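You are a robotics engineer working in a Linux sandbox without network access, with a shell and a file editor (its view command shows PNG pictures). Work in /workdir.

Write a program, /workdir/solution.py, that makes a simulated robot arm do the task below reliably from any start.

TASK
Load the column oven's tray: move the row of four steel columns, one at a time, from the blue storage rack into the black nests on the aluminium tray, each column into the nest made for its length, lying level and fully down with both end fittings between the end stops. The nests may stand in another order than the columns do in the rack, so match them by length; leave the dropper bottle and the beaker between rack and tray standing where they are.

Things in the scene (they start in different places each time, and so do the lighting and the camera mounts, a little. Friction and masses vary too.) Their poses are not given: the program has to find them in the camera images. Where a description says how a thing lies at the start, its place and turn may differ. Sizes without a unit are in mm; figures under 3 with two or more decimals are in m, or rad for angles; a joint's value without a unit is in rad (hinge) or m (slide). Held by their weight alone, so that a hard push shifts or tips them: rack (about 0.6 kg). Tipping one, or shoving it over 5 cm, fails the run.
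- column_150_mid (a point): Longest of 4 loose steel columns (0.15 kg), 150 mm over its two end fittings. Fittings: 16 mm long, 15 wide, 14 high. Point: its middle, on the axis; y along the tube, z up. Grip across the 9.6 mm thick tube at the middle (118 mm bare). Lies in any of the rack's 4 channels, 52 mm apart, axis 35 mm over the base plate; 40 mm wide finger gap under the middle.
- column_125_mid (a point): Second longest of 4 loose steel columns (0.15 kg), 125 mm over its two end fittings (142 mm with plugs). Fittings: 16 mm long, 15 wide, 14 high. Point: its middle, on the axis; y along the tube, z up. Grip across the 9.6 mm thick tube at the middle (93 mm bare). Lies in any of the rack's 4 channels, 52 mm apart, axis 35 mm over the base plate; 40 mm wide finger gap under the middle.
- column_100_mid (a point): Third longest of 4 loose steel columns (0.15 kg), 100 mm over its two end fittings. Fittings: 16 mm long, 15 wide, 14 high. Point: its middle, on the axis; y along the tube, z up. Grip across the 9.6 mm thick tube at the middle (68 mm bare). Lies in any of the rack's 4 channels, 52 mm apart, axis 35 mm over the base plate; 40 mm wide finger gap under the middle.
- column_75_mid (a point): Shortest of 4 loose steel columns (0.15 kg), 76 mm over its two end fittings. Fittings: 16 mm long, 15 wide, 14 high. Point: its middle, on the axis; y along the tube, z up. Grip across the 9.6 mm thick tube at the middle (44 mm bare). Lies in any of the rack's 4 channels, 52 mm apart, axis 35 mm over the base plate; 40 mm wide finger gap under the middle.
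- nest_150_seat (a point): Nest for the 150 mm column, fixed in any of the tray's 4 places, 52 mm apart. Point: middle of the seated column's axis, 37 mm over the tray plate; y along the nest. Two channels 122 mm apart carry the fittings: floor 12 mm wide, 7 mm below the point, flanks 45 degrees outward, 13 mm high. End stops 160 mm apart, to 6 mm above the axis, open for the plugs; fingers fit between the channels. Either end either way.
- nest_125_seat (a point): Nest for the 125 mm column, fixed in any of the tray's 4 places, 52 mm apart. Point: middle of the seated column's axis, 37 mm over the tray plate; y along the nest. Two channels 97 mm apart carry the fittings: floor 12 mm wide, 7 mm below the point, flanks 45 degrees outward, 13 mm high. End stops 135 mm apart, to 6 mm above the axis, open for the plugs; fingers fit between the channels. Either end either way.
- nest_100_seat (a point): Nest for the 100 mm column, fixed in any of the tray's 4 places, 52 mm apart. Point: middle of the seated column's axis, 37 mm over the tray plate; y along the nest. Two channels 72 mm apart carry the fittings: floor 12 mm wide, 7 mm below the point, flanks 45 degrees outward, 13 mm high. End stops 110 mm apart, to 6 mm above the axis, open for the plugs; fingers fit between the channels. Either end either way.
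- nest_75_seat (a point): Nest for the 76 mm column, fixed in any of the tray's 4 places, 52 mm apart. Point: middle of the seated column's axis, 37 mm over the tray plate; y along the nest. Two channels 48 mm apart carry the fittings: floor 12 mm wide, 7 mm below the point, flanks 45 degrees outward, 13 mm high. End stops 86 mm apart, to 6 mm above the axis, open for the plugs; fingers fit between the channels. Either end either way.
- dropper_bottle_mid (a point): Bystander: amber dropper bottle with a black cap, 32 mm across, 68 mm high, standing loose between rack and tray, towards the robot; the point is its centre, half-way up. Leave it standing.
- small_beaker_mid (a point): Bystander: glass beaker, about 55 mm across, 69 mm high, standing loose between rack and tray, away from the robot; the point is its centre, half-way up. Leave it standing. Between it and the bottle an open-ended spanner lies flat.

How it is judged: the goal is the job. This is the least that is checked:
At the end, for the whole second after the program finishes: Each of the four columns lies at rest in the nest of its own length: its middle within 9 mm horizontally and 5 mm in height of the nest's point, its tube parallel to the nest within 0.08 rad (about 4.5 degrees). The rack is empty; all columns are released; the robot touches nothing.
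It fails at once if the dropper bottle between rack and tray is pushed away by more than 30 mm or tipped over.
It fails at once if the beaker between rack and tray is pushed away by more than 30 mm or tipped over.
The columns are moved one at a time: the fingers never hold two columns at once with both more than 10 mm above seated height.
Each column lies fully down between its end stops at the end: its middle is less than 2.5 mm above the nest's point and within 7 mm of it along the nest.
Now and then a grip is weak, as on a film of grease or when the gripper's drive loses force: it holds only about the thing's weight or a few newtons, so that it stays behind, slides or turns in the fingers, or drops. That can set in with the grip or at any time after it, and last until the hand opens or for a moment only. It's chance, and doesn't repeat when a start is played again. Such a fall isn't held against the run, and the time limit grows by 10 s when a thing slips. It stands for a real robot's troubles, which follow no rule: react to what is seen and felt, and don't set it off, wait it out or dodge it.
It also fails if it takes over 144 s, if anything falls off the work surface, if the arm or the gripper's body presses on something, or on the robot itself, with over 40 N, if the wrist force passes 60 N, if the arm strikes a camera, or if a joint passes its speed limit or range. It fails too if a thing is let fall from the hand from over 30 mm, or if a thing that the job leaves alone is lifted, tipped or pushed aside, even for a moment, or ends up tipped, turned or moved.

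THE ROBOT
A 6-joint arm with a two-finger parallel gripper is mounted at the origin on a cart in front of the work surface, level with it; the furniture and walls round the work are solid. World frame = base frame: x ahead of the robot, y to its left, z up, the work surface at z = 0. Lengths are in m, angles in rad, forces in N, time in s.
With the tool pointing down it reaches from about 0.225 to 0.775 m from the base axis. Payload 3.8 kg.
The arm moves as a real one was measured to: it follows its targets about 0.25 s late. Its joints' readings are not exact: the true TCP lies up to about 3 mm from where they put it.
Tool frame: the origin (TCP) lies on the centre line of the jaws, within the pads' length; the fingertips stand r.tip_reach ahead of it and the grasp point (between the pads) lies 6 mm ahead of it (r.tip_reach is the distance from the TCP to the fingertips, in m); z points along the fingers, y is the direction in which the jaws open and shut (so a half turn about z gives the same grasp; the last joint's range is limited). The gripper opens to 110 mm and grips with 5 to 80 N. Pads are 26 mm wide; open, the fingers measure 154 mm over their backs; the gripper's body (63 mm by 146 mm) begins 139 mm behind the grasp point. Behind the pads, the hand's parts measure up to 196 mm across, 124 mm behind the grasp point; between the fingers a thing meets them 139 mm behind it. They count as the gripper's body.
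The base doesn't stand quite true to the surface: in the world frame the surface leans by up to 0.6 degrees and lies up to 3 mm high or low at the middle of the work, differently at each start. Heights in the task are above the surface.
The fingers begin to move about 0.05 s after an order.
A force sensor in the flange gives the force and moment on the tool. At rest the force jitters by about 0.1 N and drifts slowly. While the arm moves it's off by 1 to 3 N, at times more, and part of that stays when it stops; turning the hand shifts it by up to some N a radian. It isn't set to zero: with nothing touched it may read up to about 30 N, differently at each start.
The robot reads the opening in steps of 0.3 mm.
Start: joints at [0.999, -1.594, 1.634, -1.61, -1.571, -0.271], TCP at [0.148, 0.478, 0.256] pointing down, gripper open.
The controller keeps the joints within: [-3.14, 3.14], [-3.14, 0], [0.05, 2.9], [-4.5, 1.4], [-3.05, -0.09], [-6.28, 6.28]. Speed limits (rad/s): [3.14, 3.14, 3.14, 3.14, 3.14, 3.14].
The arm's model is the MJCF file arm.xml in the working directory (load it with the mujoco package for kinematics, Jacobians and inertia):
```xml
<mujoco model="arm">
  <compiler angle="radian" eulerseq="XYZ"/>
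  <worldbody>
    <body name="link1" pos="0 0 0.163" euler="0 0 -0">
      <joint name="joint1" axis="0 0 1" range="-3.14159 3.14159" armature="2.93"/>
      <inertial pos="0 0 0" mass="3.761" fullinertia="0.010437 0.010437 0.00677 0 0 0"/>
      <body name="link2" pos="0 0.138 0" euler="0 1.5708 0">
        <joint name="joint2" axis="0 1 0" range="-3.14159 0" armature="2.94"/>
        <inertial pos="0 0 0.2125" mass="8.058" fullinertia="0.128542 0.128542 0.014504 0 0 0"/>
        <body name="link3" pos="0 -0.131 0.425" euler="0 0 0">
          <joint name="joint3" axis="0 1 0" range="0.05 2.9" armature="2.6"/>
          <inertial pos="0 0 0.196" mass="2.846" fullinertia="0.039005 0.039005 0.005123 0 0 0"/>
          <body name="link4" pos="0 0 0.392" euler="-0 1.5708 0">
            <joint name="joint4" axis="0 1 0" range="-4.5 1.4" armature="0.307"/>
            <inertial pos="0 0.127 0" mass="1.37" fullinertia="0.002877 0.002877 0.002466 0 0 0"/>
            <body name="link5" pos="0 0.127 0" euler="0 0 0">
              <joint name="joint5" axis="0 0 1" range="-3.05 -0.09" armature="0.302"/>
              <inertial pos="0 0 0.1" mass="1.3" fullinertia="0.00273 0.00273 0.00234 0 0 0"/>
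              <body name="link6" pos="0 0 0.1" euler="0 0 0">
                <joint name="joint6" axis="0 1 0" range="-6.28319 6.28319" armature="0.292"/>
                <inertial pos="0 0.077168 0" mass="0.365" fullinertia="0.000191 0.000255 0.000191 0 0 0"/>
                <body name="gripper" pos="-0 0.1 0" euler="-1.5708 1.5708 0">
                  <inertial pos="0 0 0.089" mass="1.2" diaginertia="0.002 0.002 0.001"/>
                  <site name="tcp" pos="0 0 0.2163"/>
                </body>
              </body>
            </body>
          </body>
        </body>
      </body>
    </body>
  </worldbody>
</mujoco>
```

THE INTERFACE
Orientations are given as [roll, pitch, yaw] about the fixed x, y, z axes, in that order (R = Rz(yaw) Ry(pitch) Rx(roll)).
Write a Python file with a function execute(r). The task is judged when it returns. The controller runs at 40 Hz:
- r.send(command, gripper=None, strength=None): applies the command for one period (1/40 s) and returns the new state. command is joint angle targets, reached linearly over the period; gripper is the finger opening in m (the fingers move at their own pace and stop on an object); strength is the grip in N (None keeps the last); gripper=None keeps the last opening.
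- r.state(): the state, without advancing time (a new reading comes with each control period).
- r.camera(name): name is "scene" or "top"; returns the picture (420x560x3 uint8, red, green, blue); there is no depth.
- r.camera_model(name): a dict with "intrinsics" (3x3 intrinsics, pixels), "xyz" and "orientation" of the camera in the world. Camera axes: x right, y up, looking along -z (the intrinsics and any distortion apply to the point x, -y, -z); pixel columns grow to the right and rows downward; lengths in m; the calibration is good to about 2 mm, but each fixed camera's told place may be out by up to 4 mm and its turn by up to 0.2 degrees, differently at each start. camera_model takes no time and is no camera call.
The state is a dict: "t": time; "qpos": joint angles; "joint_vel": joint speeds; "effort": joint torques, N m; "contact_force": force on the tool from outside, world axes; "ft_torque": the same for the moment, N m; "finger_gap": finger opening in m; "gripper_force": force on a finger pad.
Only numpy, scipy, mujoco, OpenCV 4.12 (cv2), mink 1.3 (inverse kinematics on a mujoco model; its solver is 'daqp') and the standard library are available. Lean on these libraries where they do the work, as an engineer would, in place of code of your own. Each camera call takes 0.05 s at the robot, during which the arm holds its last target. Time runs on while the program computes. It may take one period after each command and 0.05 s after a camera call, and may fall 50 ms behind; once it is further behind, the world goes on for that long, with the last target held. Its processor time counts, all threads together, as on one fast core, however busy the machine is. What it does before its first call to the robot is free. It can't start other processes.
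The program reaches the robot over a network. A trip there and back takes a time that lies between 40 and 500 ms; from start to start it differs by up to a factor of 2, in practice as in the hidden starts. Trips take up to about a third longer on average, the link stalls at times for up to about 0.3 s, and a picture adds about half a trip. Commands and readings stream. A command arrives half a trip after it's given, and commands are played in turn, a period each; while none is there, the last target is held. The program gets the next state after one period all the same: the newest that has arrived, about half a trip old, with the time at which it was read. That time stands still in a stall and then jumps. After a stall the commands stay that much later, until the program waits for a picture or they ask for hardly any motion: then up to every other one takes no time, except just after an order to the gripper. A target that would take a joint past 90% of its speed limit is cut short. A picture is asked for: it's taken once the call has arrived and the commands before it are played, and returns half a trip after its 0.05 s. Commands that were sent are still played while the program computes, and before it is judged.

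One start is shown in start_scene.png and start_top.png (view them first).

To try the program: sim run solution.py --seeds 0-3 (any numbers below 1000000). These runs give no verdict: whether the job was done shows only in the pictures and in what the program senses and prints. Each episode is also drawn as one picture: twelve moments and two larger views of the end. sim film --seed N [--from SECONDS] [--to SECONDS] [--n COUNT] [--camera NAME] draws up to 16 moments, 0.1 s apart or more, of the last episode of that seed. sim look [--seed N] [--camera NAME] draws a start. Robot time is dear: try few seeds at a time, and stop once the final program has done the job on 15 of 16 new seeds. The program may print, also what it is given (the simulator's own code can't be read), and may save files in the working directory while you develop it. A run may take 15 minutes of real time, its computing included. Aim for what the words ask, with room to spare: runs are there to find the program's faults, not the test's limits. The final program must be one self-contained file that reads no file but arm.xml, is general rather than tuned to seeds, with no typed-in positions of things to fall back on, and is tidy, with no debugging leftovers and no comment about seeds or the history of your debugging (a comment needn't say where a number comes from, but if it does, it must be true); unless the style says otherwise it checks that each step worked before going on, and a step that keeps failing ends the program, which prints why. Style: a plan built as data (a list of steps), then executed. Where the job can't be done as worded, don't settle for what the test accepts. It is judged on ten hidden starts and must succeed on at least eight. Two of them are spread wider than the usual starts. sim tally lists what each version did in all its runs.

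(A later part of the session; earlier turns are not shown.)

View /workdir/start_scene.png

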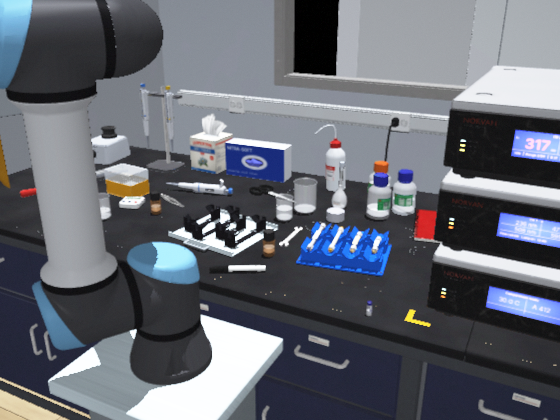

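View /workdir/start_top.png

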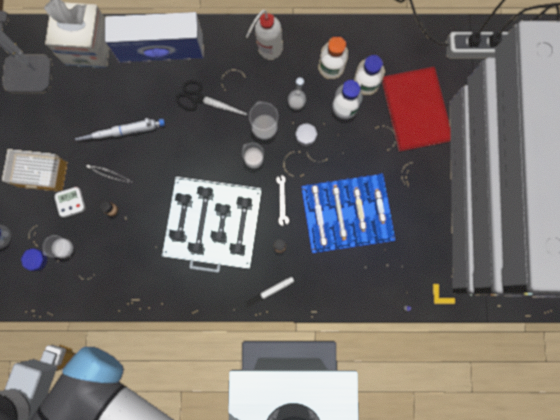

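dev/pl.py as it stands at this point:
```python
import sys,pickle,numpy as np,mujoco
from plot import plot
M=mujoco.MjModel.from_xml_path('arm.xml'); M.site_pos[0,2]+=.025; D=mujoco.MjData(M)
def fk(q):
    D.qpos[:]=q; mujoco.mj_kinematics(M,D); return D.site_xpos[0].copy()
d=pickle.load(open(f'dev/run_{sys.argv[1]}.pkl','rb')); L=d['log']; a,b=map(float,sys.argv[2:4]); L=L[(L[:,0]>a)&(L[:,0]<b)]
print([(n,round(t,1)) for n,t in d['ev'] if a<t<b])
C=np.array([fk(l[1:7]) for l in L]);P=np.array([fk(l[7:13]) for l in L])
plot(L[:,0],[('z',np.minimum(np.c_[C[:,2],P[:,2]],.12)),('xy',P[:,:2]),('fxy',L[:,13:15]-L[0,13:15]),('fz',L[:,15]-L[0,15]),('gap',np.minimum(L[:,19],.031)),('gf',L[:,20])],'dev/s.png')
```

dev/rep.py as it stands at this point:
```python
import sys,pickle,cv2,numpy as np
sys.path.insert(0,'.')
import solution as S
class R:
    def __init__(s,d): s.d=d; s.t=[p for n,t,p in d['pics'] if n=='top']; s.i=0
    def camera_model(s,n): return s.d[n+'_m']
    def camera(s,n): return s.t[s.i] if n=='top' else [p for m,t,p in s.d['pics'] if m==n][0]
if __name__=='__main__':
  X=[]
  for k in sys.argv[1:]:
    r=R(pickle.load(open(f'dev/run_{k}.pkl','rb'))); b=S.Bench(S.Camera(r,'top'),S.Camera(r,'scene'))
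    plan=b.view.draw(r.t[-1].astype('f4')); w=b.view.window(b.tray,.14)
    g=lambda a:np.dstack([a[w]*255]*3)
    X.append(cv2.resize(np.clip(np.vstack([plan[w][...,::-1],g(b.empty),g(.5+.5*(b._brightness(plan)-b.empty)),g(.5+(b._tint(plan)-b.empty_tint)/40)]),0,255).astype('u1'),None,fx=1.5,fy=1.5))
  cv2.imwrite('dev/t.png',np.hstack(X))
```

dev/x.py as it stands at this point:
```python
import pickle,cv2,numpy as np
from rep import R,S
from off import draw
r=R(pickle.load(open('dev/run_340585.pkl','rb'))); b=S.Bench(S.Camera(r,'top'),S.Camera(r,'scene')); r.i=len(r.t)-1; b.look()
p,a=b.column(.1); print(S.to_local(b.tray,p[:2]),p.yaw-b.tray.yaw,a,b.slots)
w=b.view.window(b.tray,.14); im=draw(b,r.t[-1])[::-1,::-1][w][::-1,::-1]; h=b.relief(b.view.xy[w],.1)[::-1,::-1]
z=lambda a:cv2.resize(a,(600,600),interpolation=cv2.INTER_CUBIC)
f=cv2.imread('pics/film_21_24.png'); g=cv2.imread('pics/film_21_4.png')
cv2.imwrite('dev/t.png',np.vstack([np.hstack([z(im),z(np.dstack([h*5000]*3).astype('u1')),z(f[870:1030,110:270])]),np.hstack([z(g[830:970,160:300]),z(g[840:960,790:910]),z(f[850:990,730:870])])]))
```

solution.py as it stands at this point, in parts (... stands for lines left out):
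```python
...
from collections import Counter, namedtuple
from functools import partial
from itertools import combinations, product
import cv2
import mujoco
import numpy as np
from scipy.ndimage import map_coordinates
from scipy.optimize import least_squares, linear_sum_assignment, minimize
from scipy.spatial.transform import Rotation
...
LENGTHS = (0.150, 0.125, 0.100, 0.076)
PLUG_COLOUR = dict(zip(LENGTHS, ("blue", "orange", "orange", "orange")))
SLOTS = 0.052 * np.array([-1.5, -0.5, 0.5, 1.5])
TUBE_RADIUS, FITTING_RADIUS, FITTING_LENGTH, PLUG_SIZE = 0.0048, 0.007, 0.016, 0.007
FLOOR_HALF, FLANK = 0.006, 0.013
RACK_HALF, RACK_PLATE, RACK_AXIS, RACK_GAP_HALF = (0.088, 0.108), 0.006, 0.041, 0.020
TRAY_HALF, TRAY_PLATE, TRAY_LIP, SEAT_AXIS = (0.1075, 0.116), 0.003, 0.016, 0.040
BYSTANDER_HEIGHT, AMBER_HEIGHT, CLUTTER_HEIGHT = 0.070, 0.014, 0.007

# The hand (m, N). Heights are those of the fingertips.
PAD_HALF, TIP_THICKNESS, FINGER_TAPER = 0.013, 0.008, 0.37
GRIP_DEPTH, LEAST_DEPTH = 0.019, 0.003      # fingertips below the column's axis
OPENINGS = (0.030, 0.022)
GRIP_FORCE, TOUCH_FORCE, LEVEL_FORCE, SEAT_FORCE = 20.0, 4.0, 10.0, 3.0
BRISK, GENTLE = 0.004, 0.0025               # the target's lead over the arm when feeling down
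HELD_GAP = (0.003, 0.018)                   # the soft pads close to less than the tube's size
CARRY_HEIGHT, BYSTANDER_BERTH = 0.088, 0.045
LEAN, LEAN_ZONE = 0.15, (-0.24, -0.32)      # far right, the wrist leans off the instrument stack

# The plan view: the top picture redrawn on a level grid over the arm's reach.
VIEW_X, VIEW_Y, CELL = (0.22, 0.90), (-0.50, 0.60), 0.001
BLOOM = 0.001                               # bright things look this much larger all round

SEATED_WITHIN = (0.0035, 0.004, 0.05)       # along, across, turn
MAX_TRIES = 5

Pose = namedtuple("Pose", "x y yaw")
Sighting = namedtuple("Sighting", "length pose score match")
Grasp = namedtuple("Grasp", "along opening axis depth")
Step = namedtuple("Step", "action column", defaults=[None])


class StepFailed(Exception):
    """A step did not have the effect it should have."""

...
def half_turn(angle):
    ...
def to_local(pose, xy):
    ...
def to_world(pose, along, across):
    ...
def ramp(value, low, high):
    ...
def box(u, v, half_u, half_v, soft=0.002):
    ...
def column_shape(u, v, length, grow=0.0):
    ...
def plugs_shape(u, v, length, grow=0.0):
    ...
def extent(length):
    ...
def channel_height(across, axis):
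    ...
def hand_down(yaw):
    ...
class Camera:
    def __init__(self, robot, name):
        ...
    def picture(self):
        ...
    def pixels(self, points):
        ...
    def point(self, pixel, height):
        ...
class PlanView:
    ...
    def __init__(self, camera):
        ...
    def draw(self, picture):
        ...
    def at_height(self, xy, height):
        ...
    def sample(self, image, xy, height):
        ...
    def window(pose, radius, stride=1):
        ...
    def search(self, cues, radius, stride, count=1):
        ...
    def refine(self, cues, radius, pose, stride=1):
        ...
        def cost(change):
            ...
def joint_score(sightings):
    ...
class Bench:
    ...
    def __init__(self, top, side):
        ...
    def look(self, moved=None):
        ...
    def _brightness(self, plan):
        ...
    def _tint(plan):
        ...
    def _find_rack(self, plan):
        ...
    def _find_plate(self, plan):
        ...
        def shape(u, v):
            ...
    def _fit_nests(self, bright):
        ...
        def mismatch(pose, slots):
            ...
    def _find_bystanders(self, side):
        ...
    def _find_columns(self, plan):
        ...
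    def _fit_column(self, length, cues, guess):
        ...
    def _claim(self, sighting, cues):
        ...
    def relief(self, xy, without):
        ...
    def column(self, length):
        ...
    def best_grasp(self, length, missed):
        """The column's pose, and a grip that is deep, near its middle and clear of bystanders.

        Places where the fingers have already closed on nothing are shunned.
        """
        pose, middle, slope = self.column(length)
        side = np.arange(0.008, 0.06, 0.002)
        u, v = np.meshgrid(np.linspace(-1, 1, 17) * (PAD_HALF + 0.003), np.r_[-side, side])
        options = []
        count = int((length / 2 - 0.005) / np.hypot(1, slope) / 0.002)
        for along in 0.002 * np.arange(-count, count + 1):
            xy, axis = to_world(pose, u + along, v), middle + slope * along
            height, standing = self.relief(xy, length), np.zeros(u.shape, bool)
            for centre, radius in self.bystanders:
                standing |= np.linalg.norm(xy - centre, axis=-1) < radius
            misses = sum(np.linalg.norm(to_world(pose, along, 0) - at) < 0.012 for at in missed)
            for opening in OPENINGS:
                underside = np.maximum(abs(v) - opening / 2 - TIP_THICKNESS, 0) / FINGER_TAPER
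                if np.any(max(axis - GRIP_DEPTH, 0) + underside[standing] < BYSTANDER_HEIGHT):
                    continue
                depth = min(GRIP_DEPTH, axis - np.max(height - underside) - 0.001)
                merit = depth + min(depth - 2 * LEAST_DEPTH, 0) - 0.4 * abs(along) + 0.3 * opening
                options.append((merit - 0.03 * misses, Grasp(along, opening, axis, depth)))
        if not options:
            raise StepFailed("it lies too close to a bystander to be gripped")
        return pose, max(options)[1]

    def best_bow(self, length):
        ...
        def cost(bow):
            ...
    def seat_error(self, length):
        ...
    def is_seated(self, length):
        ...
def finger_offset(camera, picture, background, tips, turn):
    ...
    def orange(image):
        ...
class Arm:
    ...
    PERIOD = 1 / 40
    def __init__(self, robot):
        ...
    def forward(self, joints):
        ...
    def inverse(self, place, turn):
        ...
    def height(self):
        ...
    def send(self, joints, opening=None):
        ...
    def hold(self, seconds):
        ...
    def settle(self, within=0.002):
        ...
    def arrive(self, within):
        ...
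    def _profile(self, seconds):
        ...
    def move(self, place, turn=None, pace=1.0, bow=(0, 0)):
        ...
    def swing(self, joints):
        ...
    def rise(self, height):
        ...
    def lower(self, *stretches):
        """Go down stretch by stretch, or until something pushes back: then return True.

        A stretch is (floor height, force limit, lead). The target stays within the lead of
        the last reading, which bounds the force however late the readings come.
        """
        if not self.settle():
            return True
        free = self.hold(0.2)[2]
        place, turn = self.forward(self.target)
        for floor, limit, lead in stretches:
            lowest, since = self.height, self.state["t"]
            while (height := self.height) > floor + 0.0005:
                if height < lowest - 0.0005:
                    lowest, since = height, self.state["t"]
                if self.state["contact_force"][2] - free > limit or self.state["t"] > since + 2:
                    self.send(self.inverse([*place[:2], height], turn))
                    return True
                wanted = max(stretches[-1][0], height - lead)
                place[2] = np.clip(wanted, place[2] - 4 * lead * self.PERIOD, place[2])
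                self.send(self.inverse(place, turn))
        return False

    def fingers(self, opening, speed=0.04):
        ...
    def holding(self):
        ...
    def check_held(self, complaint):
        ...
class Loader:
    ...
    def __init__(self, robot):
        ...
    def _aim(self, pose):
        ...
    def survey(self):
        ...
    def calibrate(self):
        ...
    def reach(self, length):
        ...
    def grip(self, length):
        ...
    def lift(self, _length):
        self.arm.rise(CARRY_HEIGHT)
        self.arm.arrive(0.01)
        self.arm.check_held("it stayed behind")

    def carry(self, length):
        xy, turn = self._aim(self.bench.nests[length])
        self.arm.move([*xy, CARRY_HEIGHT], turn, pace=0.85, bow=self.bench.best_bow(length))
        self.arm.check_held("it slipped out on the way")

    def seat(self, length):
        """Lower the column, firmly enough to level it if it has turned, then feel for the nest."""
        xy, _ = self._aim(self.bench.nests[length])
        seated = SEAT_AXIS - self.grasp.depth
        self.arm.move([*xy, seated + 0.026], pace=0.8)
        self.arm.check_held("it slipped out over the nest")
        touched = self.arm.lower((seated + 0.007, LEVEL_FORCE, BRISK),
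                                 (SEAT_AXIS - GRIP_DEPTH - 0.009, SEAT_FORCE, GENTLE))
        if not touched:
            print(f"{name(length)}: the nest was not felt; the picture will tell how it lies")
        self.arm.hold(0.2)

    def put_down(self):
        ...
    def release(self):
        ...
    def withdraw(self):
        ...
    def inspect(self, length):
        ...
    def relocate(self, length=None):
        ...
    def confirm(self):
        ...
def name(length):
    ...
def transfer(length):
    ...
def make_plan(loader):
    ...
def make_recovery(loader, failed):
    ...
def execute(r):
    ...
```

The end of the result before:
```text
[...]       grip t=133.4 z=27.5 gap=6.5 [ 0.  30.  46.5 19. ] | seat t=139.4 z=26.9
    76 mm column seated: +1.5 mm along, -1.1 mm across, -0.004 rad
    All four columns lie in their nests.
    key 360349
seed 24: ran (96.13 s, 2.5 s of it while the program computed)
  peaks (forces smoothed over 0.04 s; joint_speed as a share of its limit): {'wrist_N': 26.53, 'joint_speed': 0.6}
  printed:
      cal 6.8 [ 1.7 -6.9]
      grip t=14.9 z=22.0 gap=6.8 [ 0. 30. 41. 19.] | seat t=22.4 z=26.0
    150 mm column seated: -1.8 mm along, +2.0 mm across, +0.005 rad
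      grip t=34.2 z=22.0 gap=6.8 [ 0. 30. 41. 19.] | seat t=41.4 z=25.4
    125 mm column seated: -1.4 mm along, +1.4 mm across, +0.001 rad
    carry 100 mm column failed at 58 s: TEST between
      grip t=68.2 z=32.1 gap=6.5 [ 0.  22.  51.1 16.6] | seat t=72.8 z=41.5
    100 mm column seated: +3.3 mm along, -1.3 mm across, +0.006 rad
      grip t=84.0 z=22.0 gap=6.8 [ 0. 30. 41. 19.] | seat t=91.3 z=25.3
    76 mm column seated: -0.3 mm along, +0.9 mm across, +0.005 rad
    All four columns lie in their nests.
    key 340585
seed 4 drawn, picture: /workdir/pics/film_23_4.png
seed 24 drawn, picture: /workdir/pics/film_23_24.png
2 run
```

```bash
cd /workdir; python3 dev/pl.py 360349 80 142; python3 -c "
import cv2,numpy as np
z=lambda a:cv2.resize(a,(450,450),interpolation=cv2.INTER_CUBIC)
f=cv2.imread('pics/film_23_24.png'); g=cv2.imread('pics/film_23_4.png')
cv2.imwrite('dev/t.png',np.vstack([cv2.imread('dev/s.png'),np.hstack([z(f[870:1030,110:270]),z(f[850:990,730:870]),z(g[870:1010,345:485]),z(g[885:1025,925:1065])])]))"; sim tally | tail -4
```

View /workdir/dev/t.png

```text
[('lift', 81.0), ('carry', 83.8), ('withdraw', 86.2), ('relocate', 86.2), ('reach', 94.1), ('grip', 94.9), ('lift', 96.0), ('carry', 98.0), ('seat', 101.1), ('withdraw', 104.7), ('inspect', 104.7), ('withdraw', 105.2), ('relocate', 105.2), ('reach', 114.0), ('grip', 114.9), ('lift', 116.0), ('carry', 116.3), ('seat', 119.5), ('withdraw', 123.2), ('inspect', 123.2), ('withdraw', 123.7), ('relocate', 123.7), ('reach', 132.4), ('grip', 133.4), ('lift', 134.7), ('carry', 134.9), ('seat', 139.4)]
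version 7, stress.py: 2 runs, on seeds 23-24; peak wrist force 40 N, highest fall 17 mm, largest shift of a thing to be left alone 123 mm
version 8, stress.py: 2 runs, on seeds 4,24; peak wrist force 17 N, highest fall 14 mm, largest shift of a thing to be left alone 1 mm
version 9, stress.py: 2 runs, on seeds 4,24; peak wrist force 38 N, highest fall 5 mm, largest shift of a thing to be left alone 21 mm
The program as it stands hasn't run.
```

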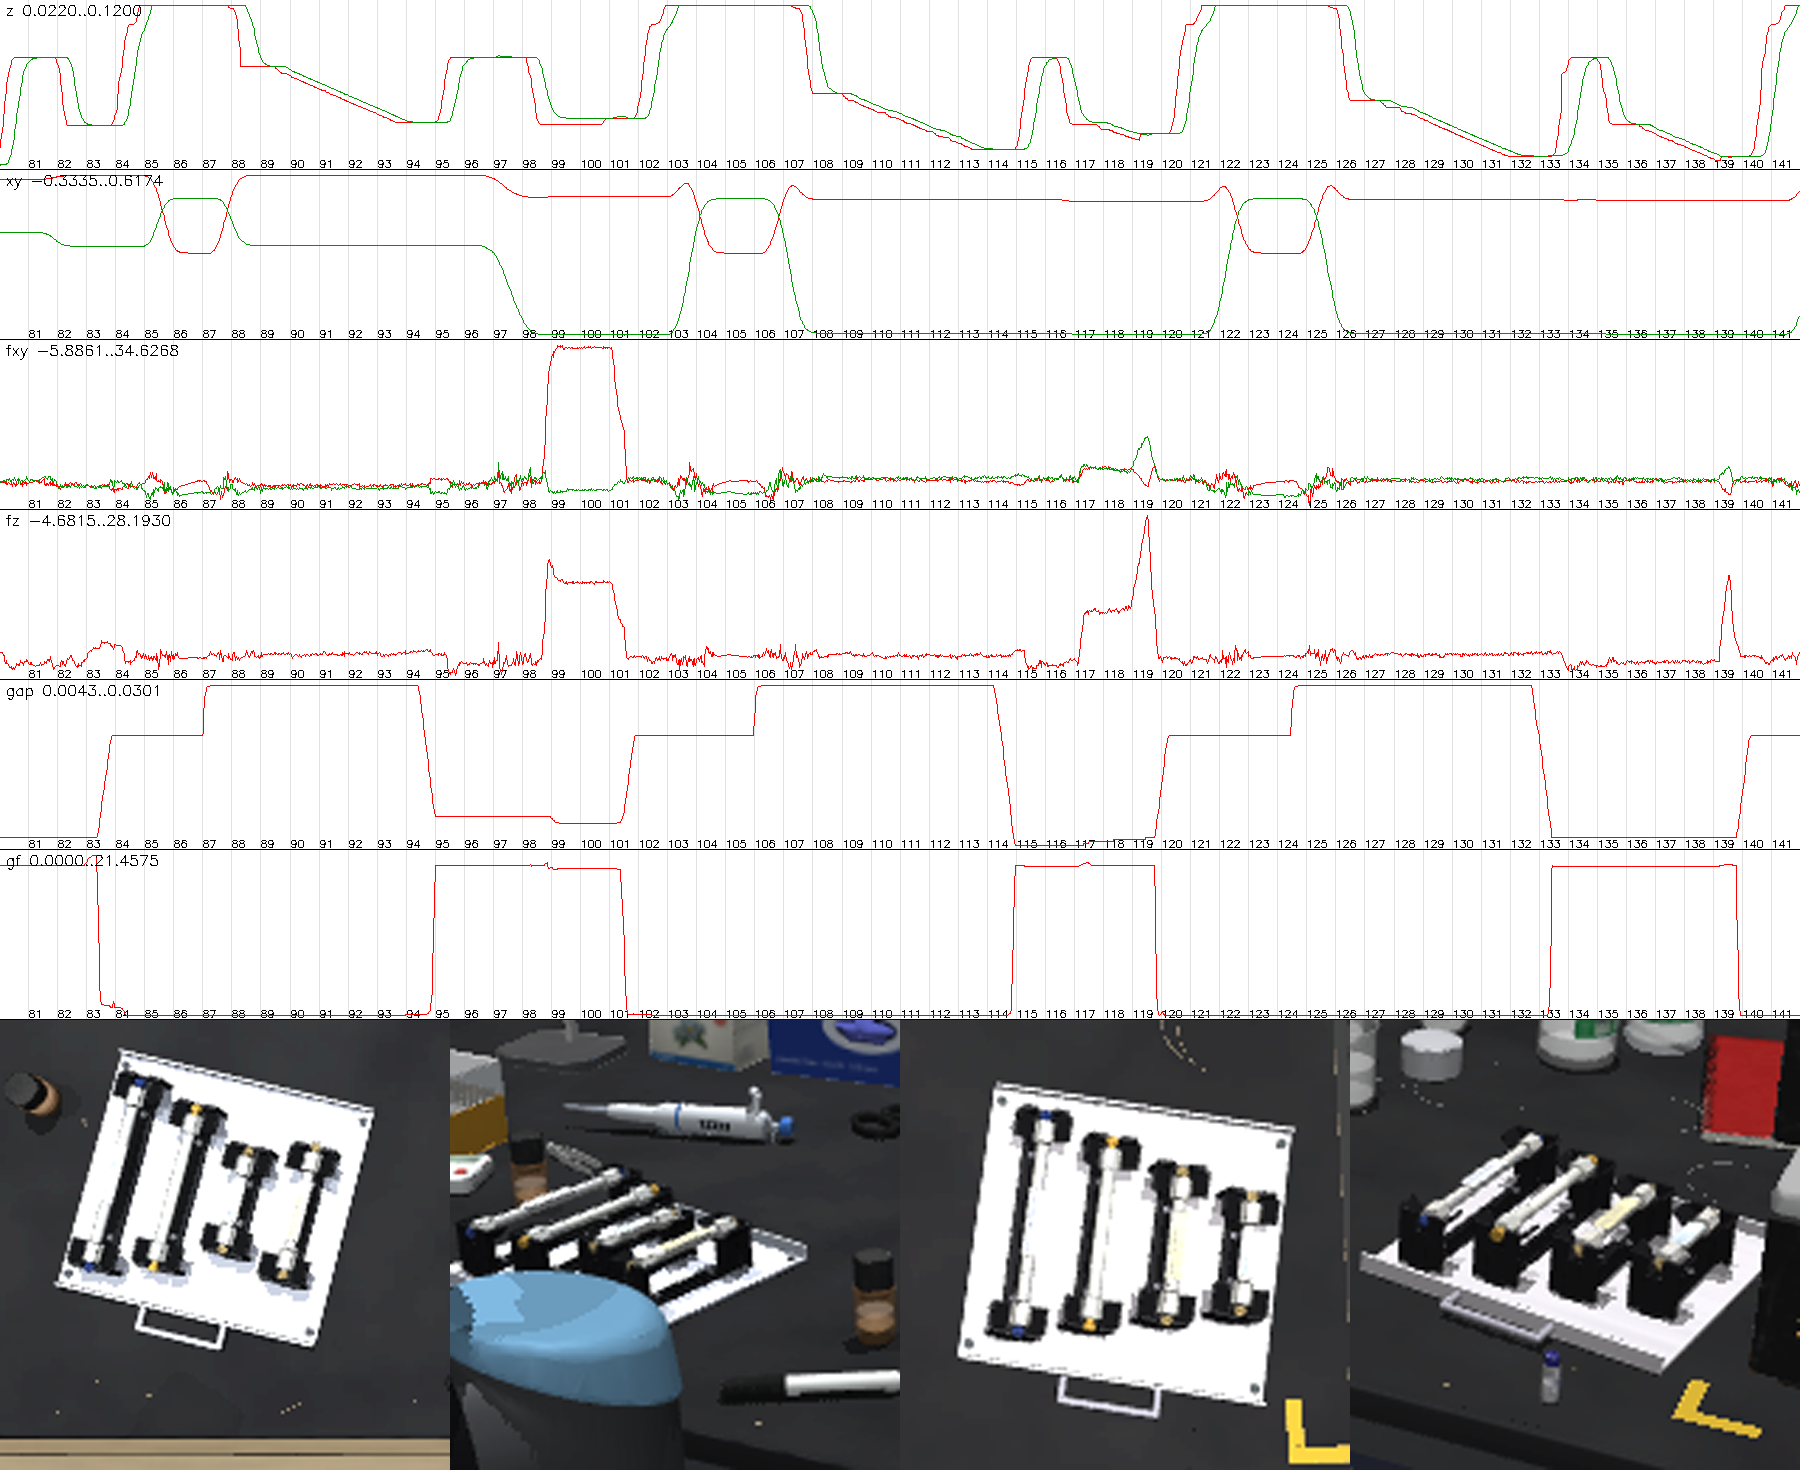

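```bash
cd /workdir; cat > dev/x.py <<'E'
import pickle,cv2,numpy as np
from rep import R,S
X=[]
for k in (360349,340585):
    r=R(pickle.load(open(f'dev/run_{k}.pkl','rb'))); X.append(np.hstack([r.t[0],r.t[-1],np.clip(128+3*(r.t[-1].astype(int)-r.t[0]),0,255).astype('u1')])[...,::-1])
    b=S.Bench(S.Camera(r,'top'),S.Camera(r,'scene'))
    for i in [0,*range(3,len(r.t))]: print(k,i,np.round(b._find_rack(b.view.draw(r.t[i].astype('f4'))),4))
cv2.imwrite('dev/t.png',np.vstack(X))
E
python3 dev/x.py; python3 dev/pl.py 340585 52 76
```

View /workdir/dev/t.png

```text
360349 0 [ 0.5804  0.1987 -0.1166]
360349 3 [ 0.5804  0.1987 -0.1166]
360349 4 [ 0.5804  0.1987 -0.1164]
360349 5 [ 0.5804  0.1986 -0.1162]
360349 6 [ 0.5804  0.1986 -0.1161]
360349 7 [ 0.569   0.1812 -0.2277]
360349 8 [ 0.5689  0.1812 -0.2279]
360349 9 [ 0.569   0.1813 -0.2276]
360349 10 [ 0.5689  0.1812 -0.2278]
360349 11 [ 0.5689  0.1813 -0.2277]
340585 0 [ 0.5719 -0.2102  0.157 ]
340585 3 [ 0.5719 -0.2102  0.1573]
340585 4 [ 0.5719 -0.2102  0.1576]
340585 5 [ 0.5718 -0.2102  0.158 ]
340585 6 [ 0.5718 -0.2102  0.1573]
340585 7 [ 0.5718 -0.2102  0.1579]
[('reach', 52.4), ('grip', 53.5), ('lift', 54.8), ('carry', 58.0), ('withdraw', 60.3), ('relocate', 60.3), ('reach', 67.6), ('grip', 68.2), ('lift', 69.3), ('carry', 70.1), ('seat', 72.8), ('withdraw', 75.7), ('inspect', 75.7)]
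```

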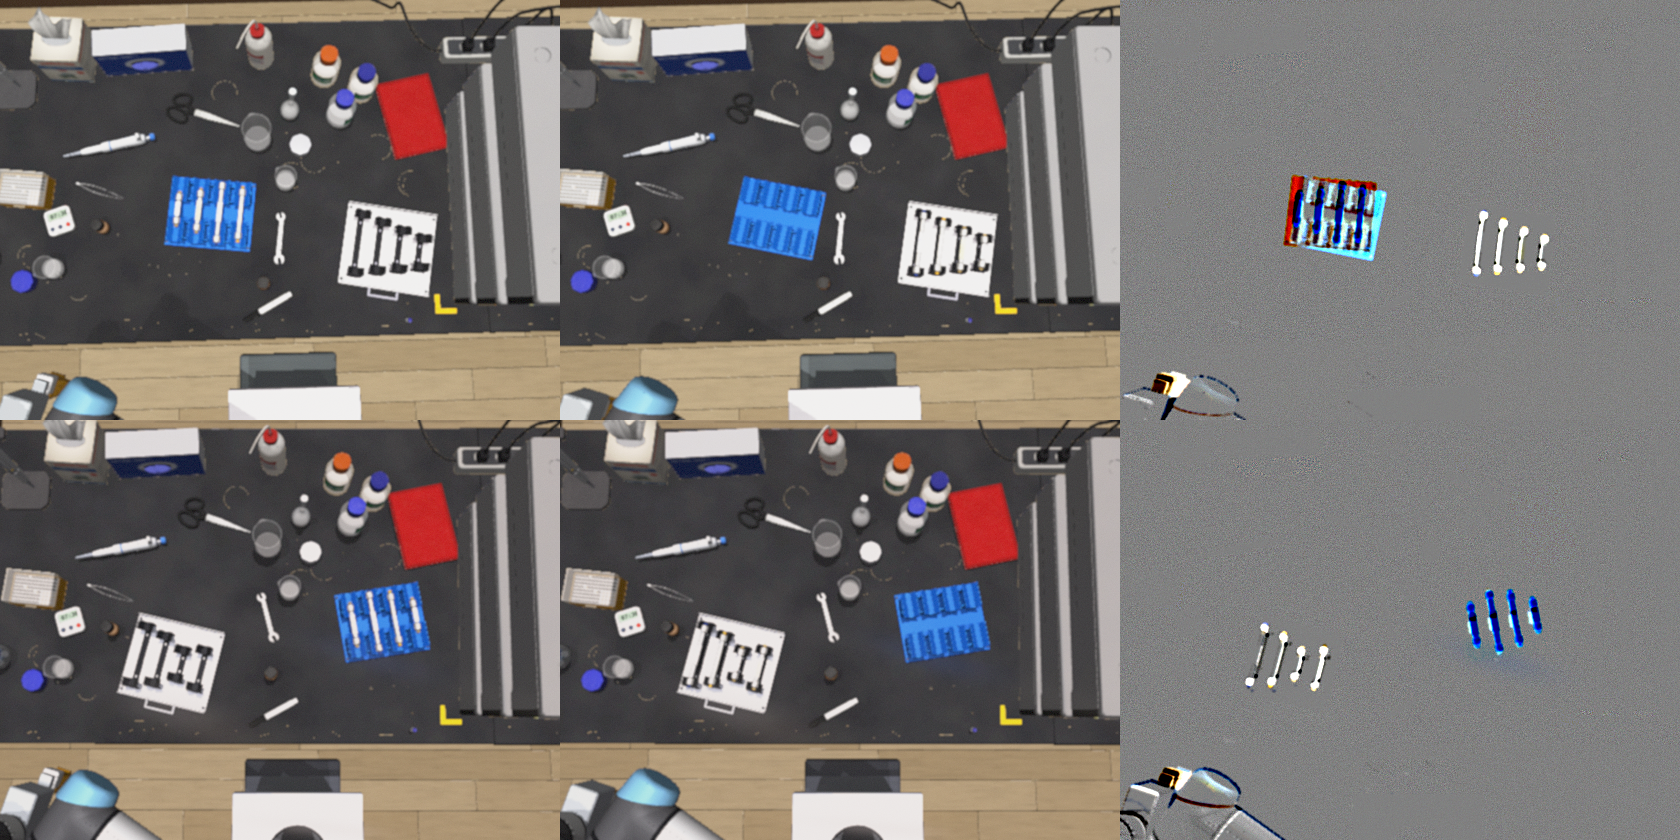

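```bash
cd /workdir; python3 - <<'E'
s=open('solution.py').read()
def rep(a,b):
    global s
    assert s.count(a)==1,a
    s=s.replace(a,b)
rep('Grasp = namedtuple("Grasp", "along opening axis depth")','''# Place along the column, finger opening, height of the axis there, fingertips' depth below the
# axis, and how far the low end of a tilted column will hang below the fingertips.
Grasp = namedtuple("Grasp", "along opening axis depth hang")''')
rep("        options = []\n        count","        lowest = max(middle - abs(slope) * extent(length) - FITTING_RADIUS, 0)\n        options = []\n        count")
rep("                options.append((merit - 0.03 * misses, Grasp(along, opening, axis, depth)))","                hang = max(axis - max(depth, LEAST_DEPTH) - lowest, 0)\n                options.append((merit - 0.03 * misses, Grasp(along, opening, axis, depth, hang)))")
rep("        self.arm.rise(CARRY_HEIGHT)\n","        self.arm.rise(CARRY_HEIGHT + self.grasp.hang)\n")
rep("self.arm.move([*xy, CARRY_HEIGHT], turn, pace=0.85, bow=self.bench.best_bow(length))","bow = self.bench.best_bow(length)\n        self.arm.move([*xy, CARRY_HEIGHT + self.grasp.hang], turn, pace=0.85, bow=bow)")
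rep("seated + 0.026]","seated + 0.028 + self.grasp.hang]")
rep("free = self.hold(0.2)[2]","free = self.hold(0.2)")
rep("""                if self.state["contact_force"][2] - free > limit or self.state["t"] > since + 2:
""","""                push = np.linalg.norm(self.state["contact_force"] - free)
                if push > limit or self.state["t"] > since + 2:
""")
rep("SEAT_FORCE = 20.0, 4.0, 10.0, 3.0","SEAT_FORCE = 20.0, 4.0, 10.0, 3.5")
open('solution.py','w').write(s)
E
sed -n '1,60p;455,800p' solution.py; sim run solution.py --seeds 100-105
```

```text
"""Move four steel columns from the blue rack into the tray's nests of the same length.

The top camera finds rack, tray and columns, and a look at the fingers ties the camera's
frame to the arm's. Every approach is guarded by the force sensor and every transfer is
checked in a new picture; a column that is not in its nest is fetched from where it lies.
"""
from collections import Counter, namedtuple
from functools import partial
from itertools import combinations, product

import cv2
import mujoco
import numpy as np
from scipy.ndimage import map_coordinates
from scipy.optimize import least_squares, linear_sum_assignment, minimize
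from scipy.spatial.transform import Rotation

cv2.setNumThreads(1)

# The things (m). A column and its nest are both named by the column's length.
LENGTHS = (0.150, 0.125, 0.100, 0.076)
PLUG_COLOUR = dict(zip(LENGTHS, ("blue", "orange", "orange", "orange")))
SLOTS = 0.052 * np.array([-1.5, -0.5, 0.5, 1.5])
TUBE_RADIUS, FITTING_RADIUS, FITTING_LENGTH, PLUG_SIZE = 0.0048, 0.007, 0.016, 0.007
FLOOR_HALF, FLANK = 0.006, 0.013
RACK_HALF, RACK_PLATE, RACK_AXIS, RACK_GAP_HALF = (0.088, 0.108), 0.006, 0.041, 0.020
TRAY_HALF, TRAY_PLATE, TRAY_LIP, SEAT_AXIS = (0.1075, 0.116), 0.003, 0.016, 0.040
BYSTANDER_HEIGHT, AMBER_HEIGHT, CLUTTER_HEIGHT = 0.070, 0.014, 0.007

# The hand (m, N). Heights are those of the fingertips.
PAD_HALF, TIP_THICKNESS, FINGER_TAPER = 0.013, 0.008, 0.37
GRIP_DEPTH, LEAST_DEPTH = 0.019, 0.003      # fingertips below the column's axis
OPENINGS = (0.030, 0.022)
GRIP_FORCE, TOUCH_FORCE, LEVEL_FORCE, SEAT_FORCE = 20.0, 4.0, 10.0, 3.5
BRISK, GENTLE = 0.004, 0.0025               # the target's lead over the arm when feeling down
HELD_GAP = (0.003, 0.018)                   # the soft pads close to less than the tube's size
CARRY_HEIGHT, BYSTANDER_BERTH = 0.088, 0.045
LEAN, LEAN_ZONE = 0.15, (-0.24, -0.32)      # far right, the wrist leans off the instrument stack

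# The plan view: the top picture redrawn on a level grid over the arm's reach.
VIEW_X, VIEW_Y, CELL = (0.22, 0.90), (-0.50, 0.60), 0.001
BLOOM = 0.001                               # bright things look this much larger all round

SEATED_WITHIN = (0.0035, 0.004, 0.05)       # along, across, turn
MAX_TRIES = 5

Pose = namedtuple("Pose", "x y yaw")
Sighting = namedtuple("Sighting", "length pose score match")
# Place along the column, finger opening, height of the axis there, fingertips' depth below the
# axis, and how far the low end of a tilted column will hang below the fingertips.
Grasp = namedtuple("Grasp", "along opening axis depth hang")
Step = namedtuple("Step", "action column", defaults=[None])


class StepFailed(Exception):
    """A step did not have the effect it should have."""


# ---------------------------------------------------------------- geometry

            return total

        return min((share * sideways for share in np.linspace(-0.3, 0.3, 21)), key=cost)

    def seat_error(self, length):
        """How far a column lies from its nest: along, across and turned."""
        nest, pose = self.nests[length], self.shown[length]
        return np.array([*to_local(nest, pose[:2]), half_turn(pose.yaw - nest.yaw)])

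    def is_seated(self, length):
        return length in self.shown and all(abs(self.seat_error(length)) < SEATED_WITHIN)


def finger_offset(camera, picture, background, tips, turn):
    """How far along the jaws' axis the orange fingers show from where the arm puts them."""
    step, reach = 0.00025, 64
    jaws, ahead = np.meshgrid(step * np.arange(-280, 281), np.arange(-0.06, 0.02, 0.002))
    pixels = camera.pixels(tips + np.stack([0 * jaws, jaws, ahead], -1) @ turn.as_matrix().T)

    def orange(image):
        red, _, blue = cv2.split(cv2.remap(image, pixels, None, cv2.INTER_CUBIC))
        return ramp((red - blue) / (red + blue + 20), 0.2, 0.45)

    fingers = orange(picture)
    fingers *= 1 - 0.5 * orange(background)
    shifts = np.arange(-2 * reach, 2 * reach + 1)
    overlap = [np.sum(fingers * np.roll(fingers[:, ::-1], shift, 1)) for shift in shifts]
    if fingers.mean() < 0.05 or max(overlap) < 0.8 * np.sum(fingers ** 2):
        raise StepFailed("the fingers do not show clearly in the top camera")
    return shifts[np.argmax(overlap)] * step / 2


# ---------------------------------------------------------------- motion

class Arm:
    """Smooth moves of the point midway between the fingertips."""

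    PERIOD = 1 / 40

    def __init__(self, robot):
        self.model = mujoco.MjModel.from_xml_path("arm.xml")
        self.data = mujoco.MjData(self.model)
        self.model.site_pos[0, 2] += robot.tip_reach
        self.robot, self.state = robot, robot.state()
        self.home = self.target = np.array(self.state["qpos"])

    def forward(self, joints):
        self.data.qpos[:] = joints
        mujoco.mj_kinematics(self.model, self.data)
        return self.data.site_xpos[0].copy(), Rotation.from_matrix(self.data.site_xmat[0].reshape(3, 3))

    def inverse(self, place, turn):
        joints, jacobian = self.target.copy(), np.zeros((6, 6))
        low, high = self.model.jnt_range.T
        for _ in range(60):
            at, facing = self.forward(joints)
            error = np.r_[place - at, (turn * facing.inv()).as_rotvec()]
            if abs(error).max() < 1e-6 and all(joints > low) and all(joints < high):
                return joints
            mujoco.mj_comPos(self.model, self.data)
            mujoco.mj_jacSite(self.model, self.data, jacobian[:3], jacobian[3:], 0)
            change = np.linalg.lstsq(jacobian, error, rcond=1e-4)[0]
            joints += change / max(1, abs(change).max() / 0.2)
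        raise StepFailed(f"the arm cannot reach {np.round(place, 3)}")

    @property
    def height(self):
        return self.forward(self.state["qpos"])[0][2]

    def send(self, joints, opening=None):
        self.target = joints
        self.state = self.robot.send(joints, opening, None if opening is None else GRIP_FORCE)

    def hold(self, seconds):
        """Keep still; returns the mean force on the tool."""
        forces = []
        for _ in range(round(seconds / self.PERIOD)):
            self.send(self.target)
            forces.append(self.state["contact_force"])
        return np.mean(forces, 0)

    def settle(self, within=0.002):
        """Wait for the arm to arrive. If something holds it back, yield and return False."""
        deadline = self.robot.state()["t"] + 2.0
        while abs(self.state["qpos"] - self.target).max() > within:
            if self.state["t"] > deadline:
                self.move(*self.forward(self.state["qpos"]))
                return False
            self.send(self.target)
        return True

    def arrive(self, within):
        if not self.settle(within):
            raise StepFailed("something holds the arm back")

    def _profile(self, seconds):
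        count = int(seconds / self.PERIOD) + 1
        s = np.arange(1, count + 1) / count
        return s ** 3 * (10 - 15 * s + 6 * s ** 2)

    def move(self, place, turn=None, pace=1.0, bow=(0, 0)):
        """Move in a straight line, or in an arc whose middle is displaced by bow (x, y)."""
        start, facing = self.forward(self.target)
        turn = facing if turn is None else turn
        line, twist = np.asarray(place) - start, (turn * facing.inv()).as_rotvec()
        sweep = abs(self.inverse(place, turn) - self.target).max()
        seconds = max(2.3 * np.sqrt(np.linalg.norm(line)), 1.1 * sweep, 0.1) / pace
        for s in self._profile(seconds):
            point = start + s * line + 4 * s * (1 - s) * np.array([*bow, 0])
            self.send(self.inverse(point, Rotation.from_rotvec(s * twist) * facing))

    def swing(self, joints):
        """Move in joint space, for the long ways to and from the home pose."""
        start, sweep = self.target, abs(joints - self.target).max()
        for s in self._profile(max(1.3 * np.sqrt(sweep), sweep)):
            self.send(start + s * (joints - start))

    def rise(self, height):
        place, _ = self.forward(self.target)
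        if place[2] < height - 0.001:
            self.move([*place[:2], height], pace=0.8)

    def lower(self, *stretches):
        """Go down stretch by stretch, or until something pushes back: then return True.

        A stretch is (floor height, force limit, lead). The target stays within the lead of
        the last reading, which bounds the force however late the readings come.
        """
        if not self.settle():
            return True
        free = self.hold(0.2)
        place, turn = self.forward(self.target)
        for floor, limit, lead in stretches:
            lowest, since = self.height, self.state["t"]
            while (height := self.height) > floor + 0.0005:
                if height < lowest - 0.0005:
                    lowest, since = height, self.state["t"]
                push = np.linalg.norm(self.state["contact_force"] - free)
                if push > limit or self.state["t"] > since + 2:
                    self.send(self.inverse([*place[:2], height], turn))
                    return True
                wanted = max(stretches[-1][0], height - lead)
                place[2] = np.clip(wanted, place[2] - 4 * lead * self.PERIOD, place[2])
                self.send(self.inverse(place, turn))
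        return False

    def fingers(self, opening, speed=0.04):
        """Open or close gently, and wait until the fingers have arrived or grip."""
        start = self.state["finger_gap"]
        for gap in np.linspace(start, opening, int(abs(opening - start) / speed / self.PERIOD) + 2)[1:]:
            self.send(self.target, gap)
        for _ in range(round(1 / self.PERIOD)):
            gripping = opening < start and self.state["gripper_force"] > GRIP_FORCE / 2
            if gripping or abs(self.state["finger_gap"] - opening) < 0.0015:
                return
            self.send(self.target)

    @property
    def holding(self):
        return HELD_GAP[0] < self.state["finger_gap"] < HELD_GAP[1]

    def check_held(self, complaint):
        if not self.holding:
            raise StepFailed(f"{complaint} (finger gap {self.state['finger_gap'] * 1000:.1f} mm)")


# ---------------------------------------------------------------- the steps

class Loader:
    """The actions that plans are made of. Each raises StepFailed unless it worked."""

    def __init__(self, robot):
        self.arm = Arm(robot)
        self.top, self.side = Camera(robot, "top"), Camera(robot, "scene")
        self.bench = None
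        self.shift = None                   # from the camera's frame to the arm's
        self.tray_trim = 0.0                # further shift along the nests, learnt from seatings
        self.source = self.grasp = None     # where the current column lay, and how it is held
        self.missed = {length: [] for length in LENGTHS}

    def _aim(self, pose):
        """The hand's place (x, y) and turn for the current grasp of a column at this pose."""
        tray, xy = self.bench.tray, to_world(pose, self.grasp.along, 0)
        trim = self.tray_trim * box(*to_local(tray, xy), *TRAY_HALF)
        xy = xy + self.shift + trim * np.array([np.cos(tray.yaw), np.sin(tray.yaw)])
        lean = LEAN * ramp(xy[1], *LEAN_ZONE) * np.cos(pose.yaw)
        turn = hand_down(pose.yaw) * Rotation.from_euler("x", lean)
        return xy + turn.apply([0, 0, self.grasp.depth])[:2], turn

    def survey(self):
        self.bench = Bench(self.top, self.side)

    def calibrate(self):
        """Show the fingers to the camera, leaning two ways; their mirror line gives the shift."""
        middle = np.add(self.bench.rack[:2], self.bench.tray[:2]) / 2
        tips = np.array([*middle, CARRY_HEIGHT + 0.03])
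        sight = (tips - self.top.place) / np.linalg.norm(tips - self.top.place)
        self.arm.send(self.arm.target, OPENINGS[0])
        axes, offsets = [], []
        for yaw in (0.7, -0.7):
            jaws = hand_down(yaw).apply([0, 1, 0])
            jaws -= sight * (jaws @ sight)
            jaws /= np.linalg.norm(jaws)
            turn = Rotation.from_matrix(np.column_stack([np.cross(jaws, sight), jaws, sight]))
            turn = turn * Rotation.from_euler("y", -0.5)
            self.arm.move(tips, turn)
            self.arm.arrive(0.001)
            picture = self.top.picture()
            offsets.append(finger_offset(self.top, picture, self.bench.first_picture, tips, turn))
            axes.append(jaws[:2])
        shift = -np.linalg.solve(axes, offsets)
        if np.linalg.norm(shift) > 0.018:
            raise StepFailed(f"camera and arm disagree by {np.round(shift * 1000)} mm")
        self.shift = shift

    def reach(self, length):
        """Bring the open fingers down on either side of the column."""
        pose, grasp = self.bench.best_grasp(length, self.missed[length])
        self.source, self.grasp = pose, grasp
        xy, turn = self._aim(pose)
        around = self.bench.relief(to_world(pose, *np.mgrid[-0.05:0.05:35j, -0.04:0.04:27j]), length)
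        self.arm.send(self.arm.target, grasp.opening)
        self.arm.swing(self.arm.inverse([*xy, CARRY_HEIGHT + 0.03], turn))
        self.arm.move([*xy, max(grasp.axis + 0.015, around.max() + 0.008, 0.03)])
        stretches = [(grasp.axis - GRIP_DEPTH, TOUCH_FORCE, BRISK)]
        if grasp.depth < GRIP_DEPTH:        # the fingertips will land on something: feel for it
            stretches = [(grasp.axis - grasp.depth + 0.006, TOUCH_FORCE, BRISK),
                         (grasp.axis - GRIP_DEPTH, TOUCH_FORCE, GENTLE)]
        if self.arm.lower(*stretches):
            height = self.arm.height + 0.0012
            self.arm.move([*xy, height])
            self.arm.hold(0.3)
            self.grasp = grasp._replace(depth=max(grasp.axis - height, LEAST_DEPTH))

    def grip(self, length):
        self.arm.fingers(0.0)
        if not self.arm.holding:
            self.missed[length].append(to_world(self.source, self.grasp.along, 0))
        self.arm.check_held("the fingers did not close on it")

    def lift(self, _length):
        self.arm.rise(CARRY_HEIGHT + self.grasp.hang)
        self.arm.arrive(0.01)
        self.arm.check_held("it stayed behind")

    def carry(self, length):
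        xy, turn = self._aim(self.bench.nests[length])
        bow = self.bench.best_bow(length)
        self.arm.move([*xy, CARRY_HEIGHT + self.grasp.hang], turn, pace=0.85, bow=bow)
        self.arm.check_held("it slipped out on the way")

    def seat(self, length):
        """Lower the column, firmly enough to level it if it has turned, then feel for the nest."""
        xy, _ = self._aim(self.bench.nests[length])
        seated = SEAT_AXIS - self.grasp.depth
        self.arm.move([*xy, seated + 0.028 + self.grasp.hang], pace=0.8)
        self.arm.check_held("it slipped out over the nest")
        touched = self.arm.lower((seated + 0.007, LEVEL_FORCE, BRISK),
                                 (SEAT_AXIS - GRIP_DEPTH - 0.009, SEAT_FORCE, GENTLE))
        if not touched:
            print(f"{name(length)}: the nest was not felt; the picture will tell how it lies")
        self.arm.hold(0.2)

    def put_down(self):
        """If a column is still in the hand, lower it until something carries it."""
        aloft = self.arm.settle() and self.arm.holding
        if aloft and not self.arm.lower((-0.008, TOUCH_FORCE, BRISK)):
            raise StepFailed("felt no ground under the column")

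    def release(self):
        if self.arm.holding:
            self.arm.fingers(OPENINGS[-1])
        if self.arm.holding:
            raise StepFailed("the fingers did not open")

    def withdraw(self):
        """Leave the camera's view."""
        self.arm.rise(CARRY_HEIGHT + 0.02)
        self.arm.swing(self.arm.home)
        self.arm.arrive(0.02)

    def inspect(self, length):
        """Check in a new picture that the column lies in its nest."""
        self.bench.look(moved=length)
        along, across, turned = self.bench.seat_error(length)
        report = f"{along * 1000:+.1f} mm along, {across * 1000:+.1f} mm across, {turned:+.3f} rad"
        plain_grasp = self.grasp.along == 0 and self.grasp.depth == GRIP_DEPTH
        if plain_grasp and abs(along) < 0.012 and abs(across) < SEATED_WITHIN[1]:
            self.tray_trim -= np.clip(along / 2, -0.0025, 0.0025)
        if not self.bench.is_seated(length):
            raise StepFailed(f"it lies off its nest: {report}")
        print(f"{name(length)} seated: {report}")

    def relocate(self, length=None):
        self.bench.look(moved=length)

    def confirm(self):
        """Check that the last picture showed every column in its nest."""
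        loose = [name(length) for length in LENGTHS if not self.bench.is_seated(length)]
        if loose:
            raise StepFailed(f"not in its nest: {', '.join(loose)}")


# ---------------------------------------------------------------- the plan

def name(length):
    return f"{length * 1000:.0f} mm column"


def transfer(length):
    handling = [Step(action, length) for action in ("reach", "grip", "lift", "carry", "seat")]
    return [*handling, Step("release"), Step("withdraw"), Step("inspect", length)]


def make_plan(loader):
    """The steps that are still to be done, given what is known."""
    bench, plan = loader.bench, []
    if bench is None:
        plan.append(Step("survey"))
    if loader.shift is None:
        plan.append(Step("calibrate"))
    for length in LENGTHS:
        if bench is None or not bench.is_seated(length):
            plan += transfer(length)
    return [*plan, Step("confirm")]


def make_recovery(loader, failed):
    """The steps that find out how things lie after a failure."""
    if loader.bench is None:
        return []
    return [Step("put_down"), Step("release"), Step("withdraw"), Step("relocate", failed.column)]


def execute(r):
    loader, failures = Loader(r), Counter()
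    plan = make_plan(loader)
    while True:
        step, *plan = plan or make_plan(loader)
        arguments = [step.column] if step.column else []
        try:
            getattr(loader, step.action)(*arguments)
        except StepFailed as why:
            label = " ".join([step.action, *map(name, arguments)])
            print(f"{label} failed at {loader.arm.state['t']:.0f} s: {why}")
            failures[step] += 1
seed 100: ran (86.9 s, 1.69 s of it while the program computed)
  peaks (forces smoothed over 0.04 s; joint_speed as a share of its limit): {'wrist_N': 21.93, 'joint_speed': 0.59}
  printed:
    150 mm column seated: +0.5 mm along, -1.5 mm across, +0.004 rad
    125 mm column seated: +1.4 mm along, -1.0 mm across, +0.001 rad
    100 mm column seated: +0.1 mm along, -1.9 mm across, +0.001 rad
    76 mm column seated: +0.3 mm along, -1.0 mm across, +0.002 rad
    All four columns lie in their nests.
seed 101: ran (87.83 s, 1.88 s of it while the program computed)
  peaks (forces smoothed over 0.04 s; joint_speed as a share of its limit): {'wrist_N': 20.58, 'joint_speed': 0.56}
  printed:
    150 mm column seated: -1.5 mm along, -0.9 mm across, +0.004 rad
    125 mm column seated: -0.6 mm along, -0.6 mm across, +0.004 rad
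    100 mm column seated: -0.2 mm along, -0.4 mm across, +0.007 rad
    76 mm column seated: +0.0 mm along, -0.5 mm across, +0.005 rad
    All four columns lie in their nests.
seed 102: ran (89.91 s, 1.51 s of it while the program computed)
  peaks (forces smoothed over 0.04 s; joint_speed as a share of its limit): {'wrist_N': 16.69, 'joint_speed': 0.62}
  printed:
    150 mm column seated: +0.8 mm along, +0.3 mm across, +0.003 rad
    125 mm column seated: +0.5 mm along, +0.9 mm across, -0.003 rad
    100 mm column seated: -0.2 mm along, +0.4 mm across, +0.006 rad
    76 mm column seated: +0.7 mm along, +0.7 mm across, +0.005 rad
    All four columns lie in their nests.
seed 103: ran (83.99 s, 1.68 s of it while the program computed)
  peaks (forces smoothed over 0.04 s; joint_speed as a share of its limit): {'wrist_N': 15.09, 'joint_speed': 0.56}
  printed:
    150 mm column seated: -0.6 mm along, -0.8 mm across, +0.002 rad
    125 mm column seated: -0.0 mm along, -0.4 mm across, +0.005 rad
    100 mm column seated: -0.5 mm along, -0.2 mm across, +0.004 rad
    76 mm column seated: -0.0 mm along, -0.0 mm across, +0.006 rad
    All four columns lie in their nests.
seed 104: ran (85.63 s, 1.4 s of it while the program computed)
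  peaks (forces smoothed over 0.04 s; joint_speed as a share of its limit): {'wrist_N': 15.58, 'joint_speed': 0.65}
  printed:
    150 mm column seated: -0.0 mm along, +0.5 mm across, +0.003 rad
    125 mm column seated: +1.4 mm along, -0.2 mm across, -0.002 rad
    100 mm column seated: +0.3 mm along, -0.2 mm across, +0.000 rad
    76 mm column seated: -0.3 mm along, +0.1 mm across, +0.001 rad
    All four columns lie in their nests.
seed 105: ran (95.54 s, 1.52 s of it while the program computed)
  peaks (forces smoothed over 0.04 s; joint_speed as a share of its limit): {'wrist_N': 19.02, 'joint_speed': 0.62}
  printed:
    150 mm column seated: -1.1 mm along, -0.2 mm across, +0.003 rad
    125 mm column seated: -0.4 mm along, +0.0 mm across, +0.002 rad
    100 mm column seated: -0.1 mm along, -0.3 mm across, -0.004 rad
    76 mm column seated: -0.2 mm along, -2.0 mm across, -0.002 rad
    All four columns lie in their nests.
seed 100 drawn, picture: /workdir/pics/film_29_100.png
seed 101 drawn, picture: /workdir/pics/film_29_101.png
seed 102 drawn, picture: /workdir/pics/film_29_102.png
seed 103 drawn, picture: /workdir/pics/film_29_103.png
seed 104 drawn, picture: /workdir/pics/film_29_104.png
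seed 105 drawn, picture: /workdir/pics/film_29_105.png
6 run
```

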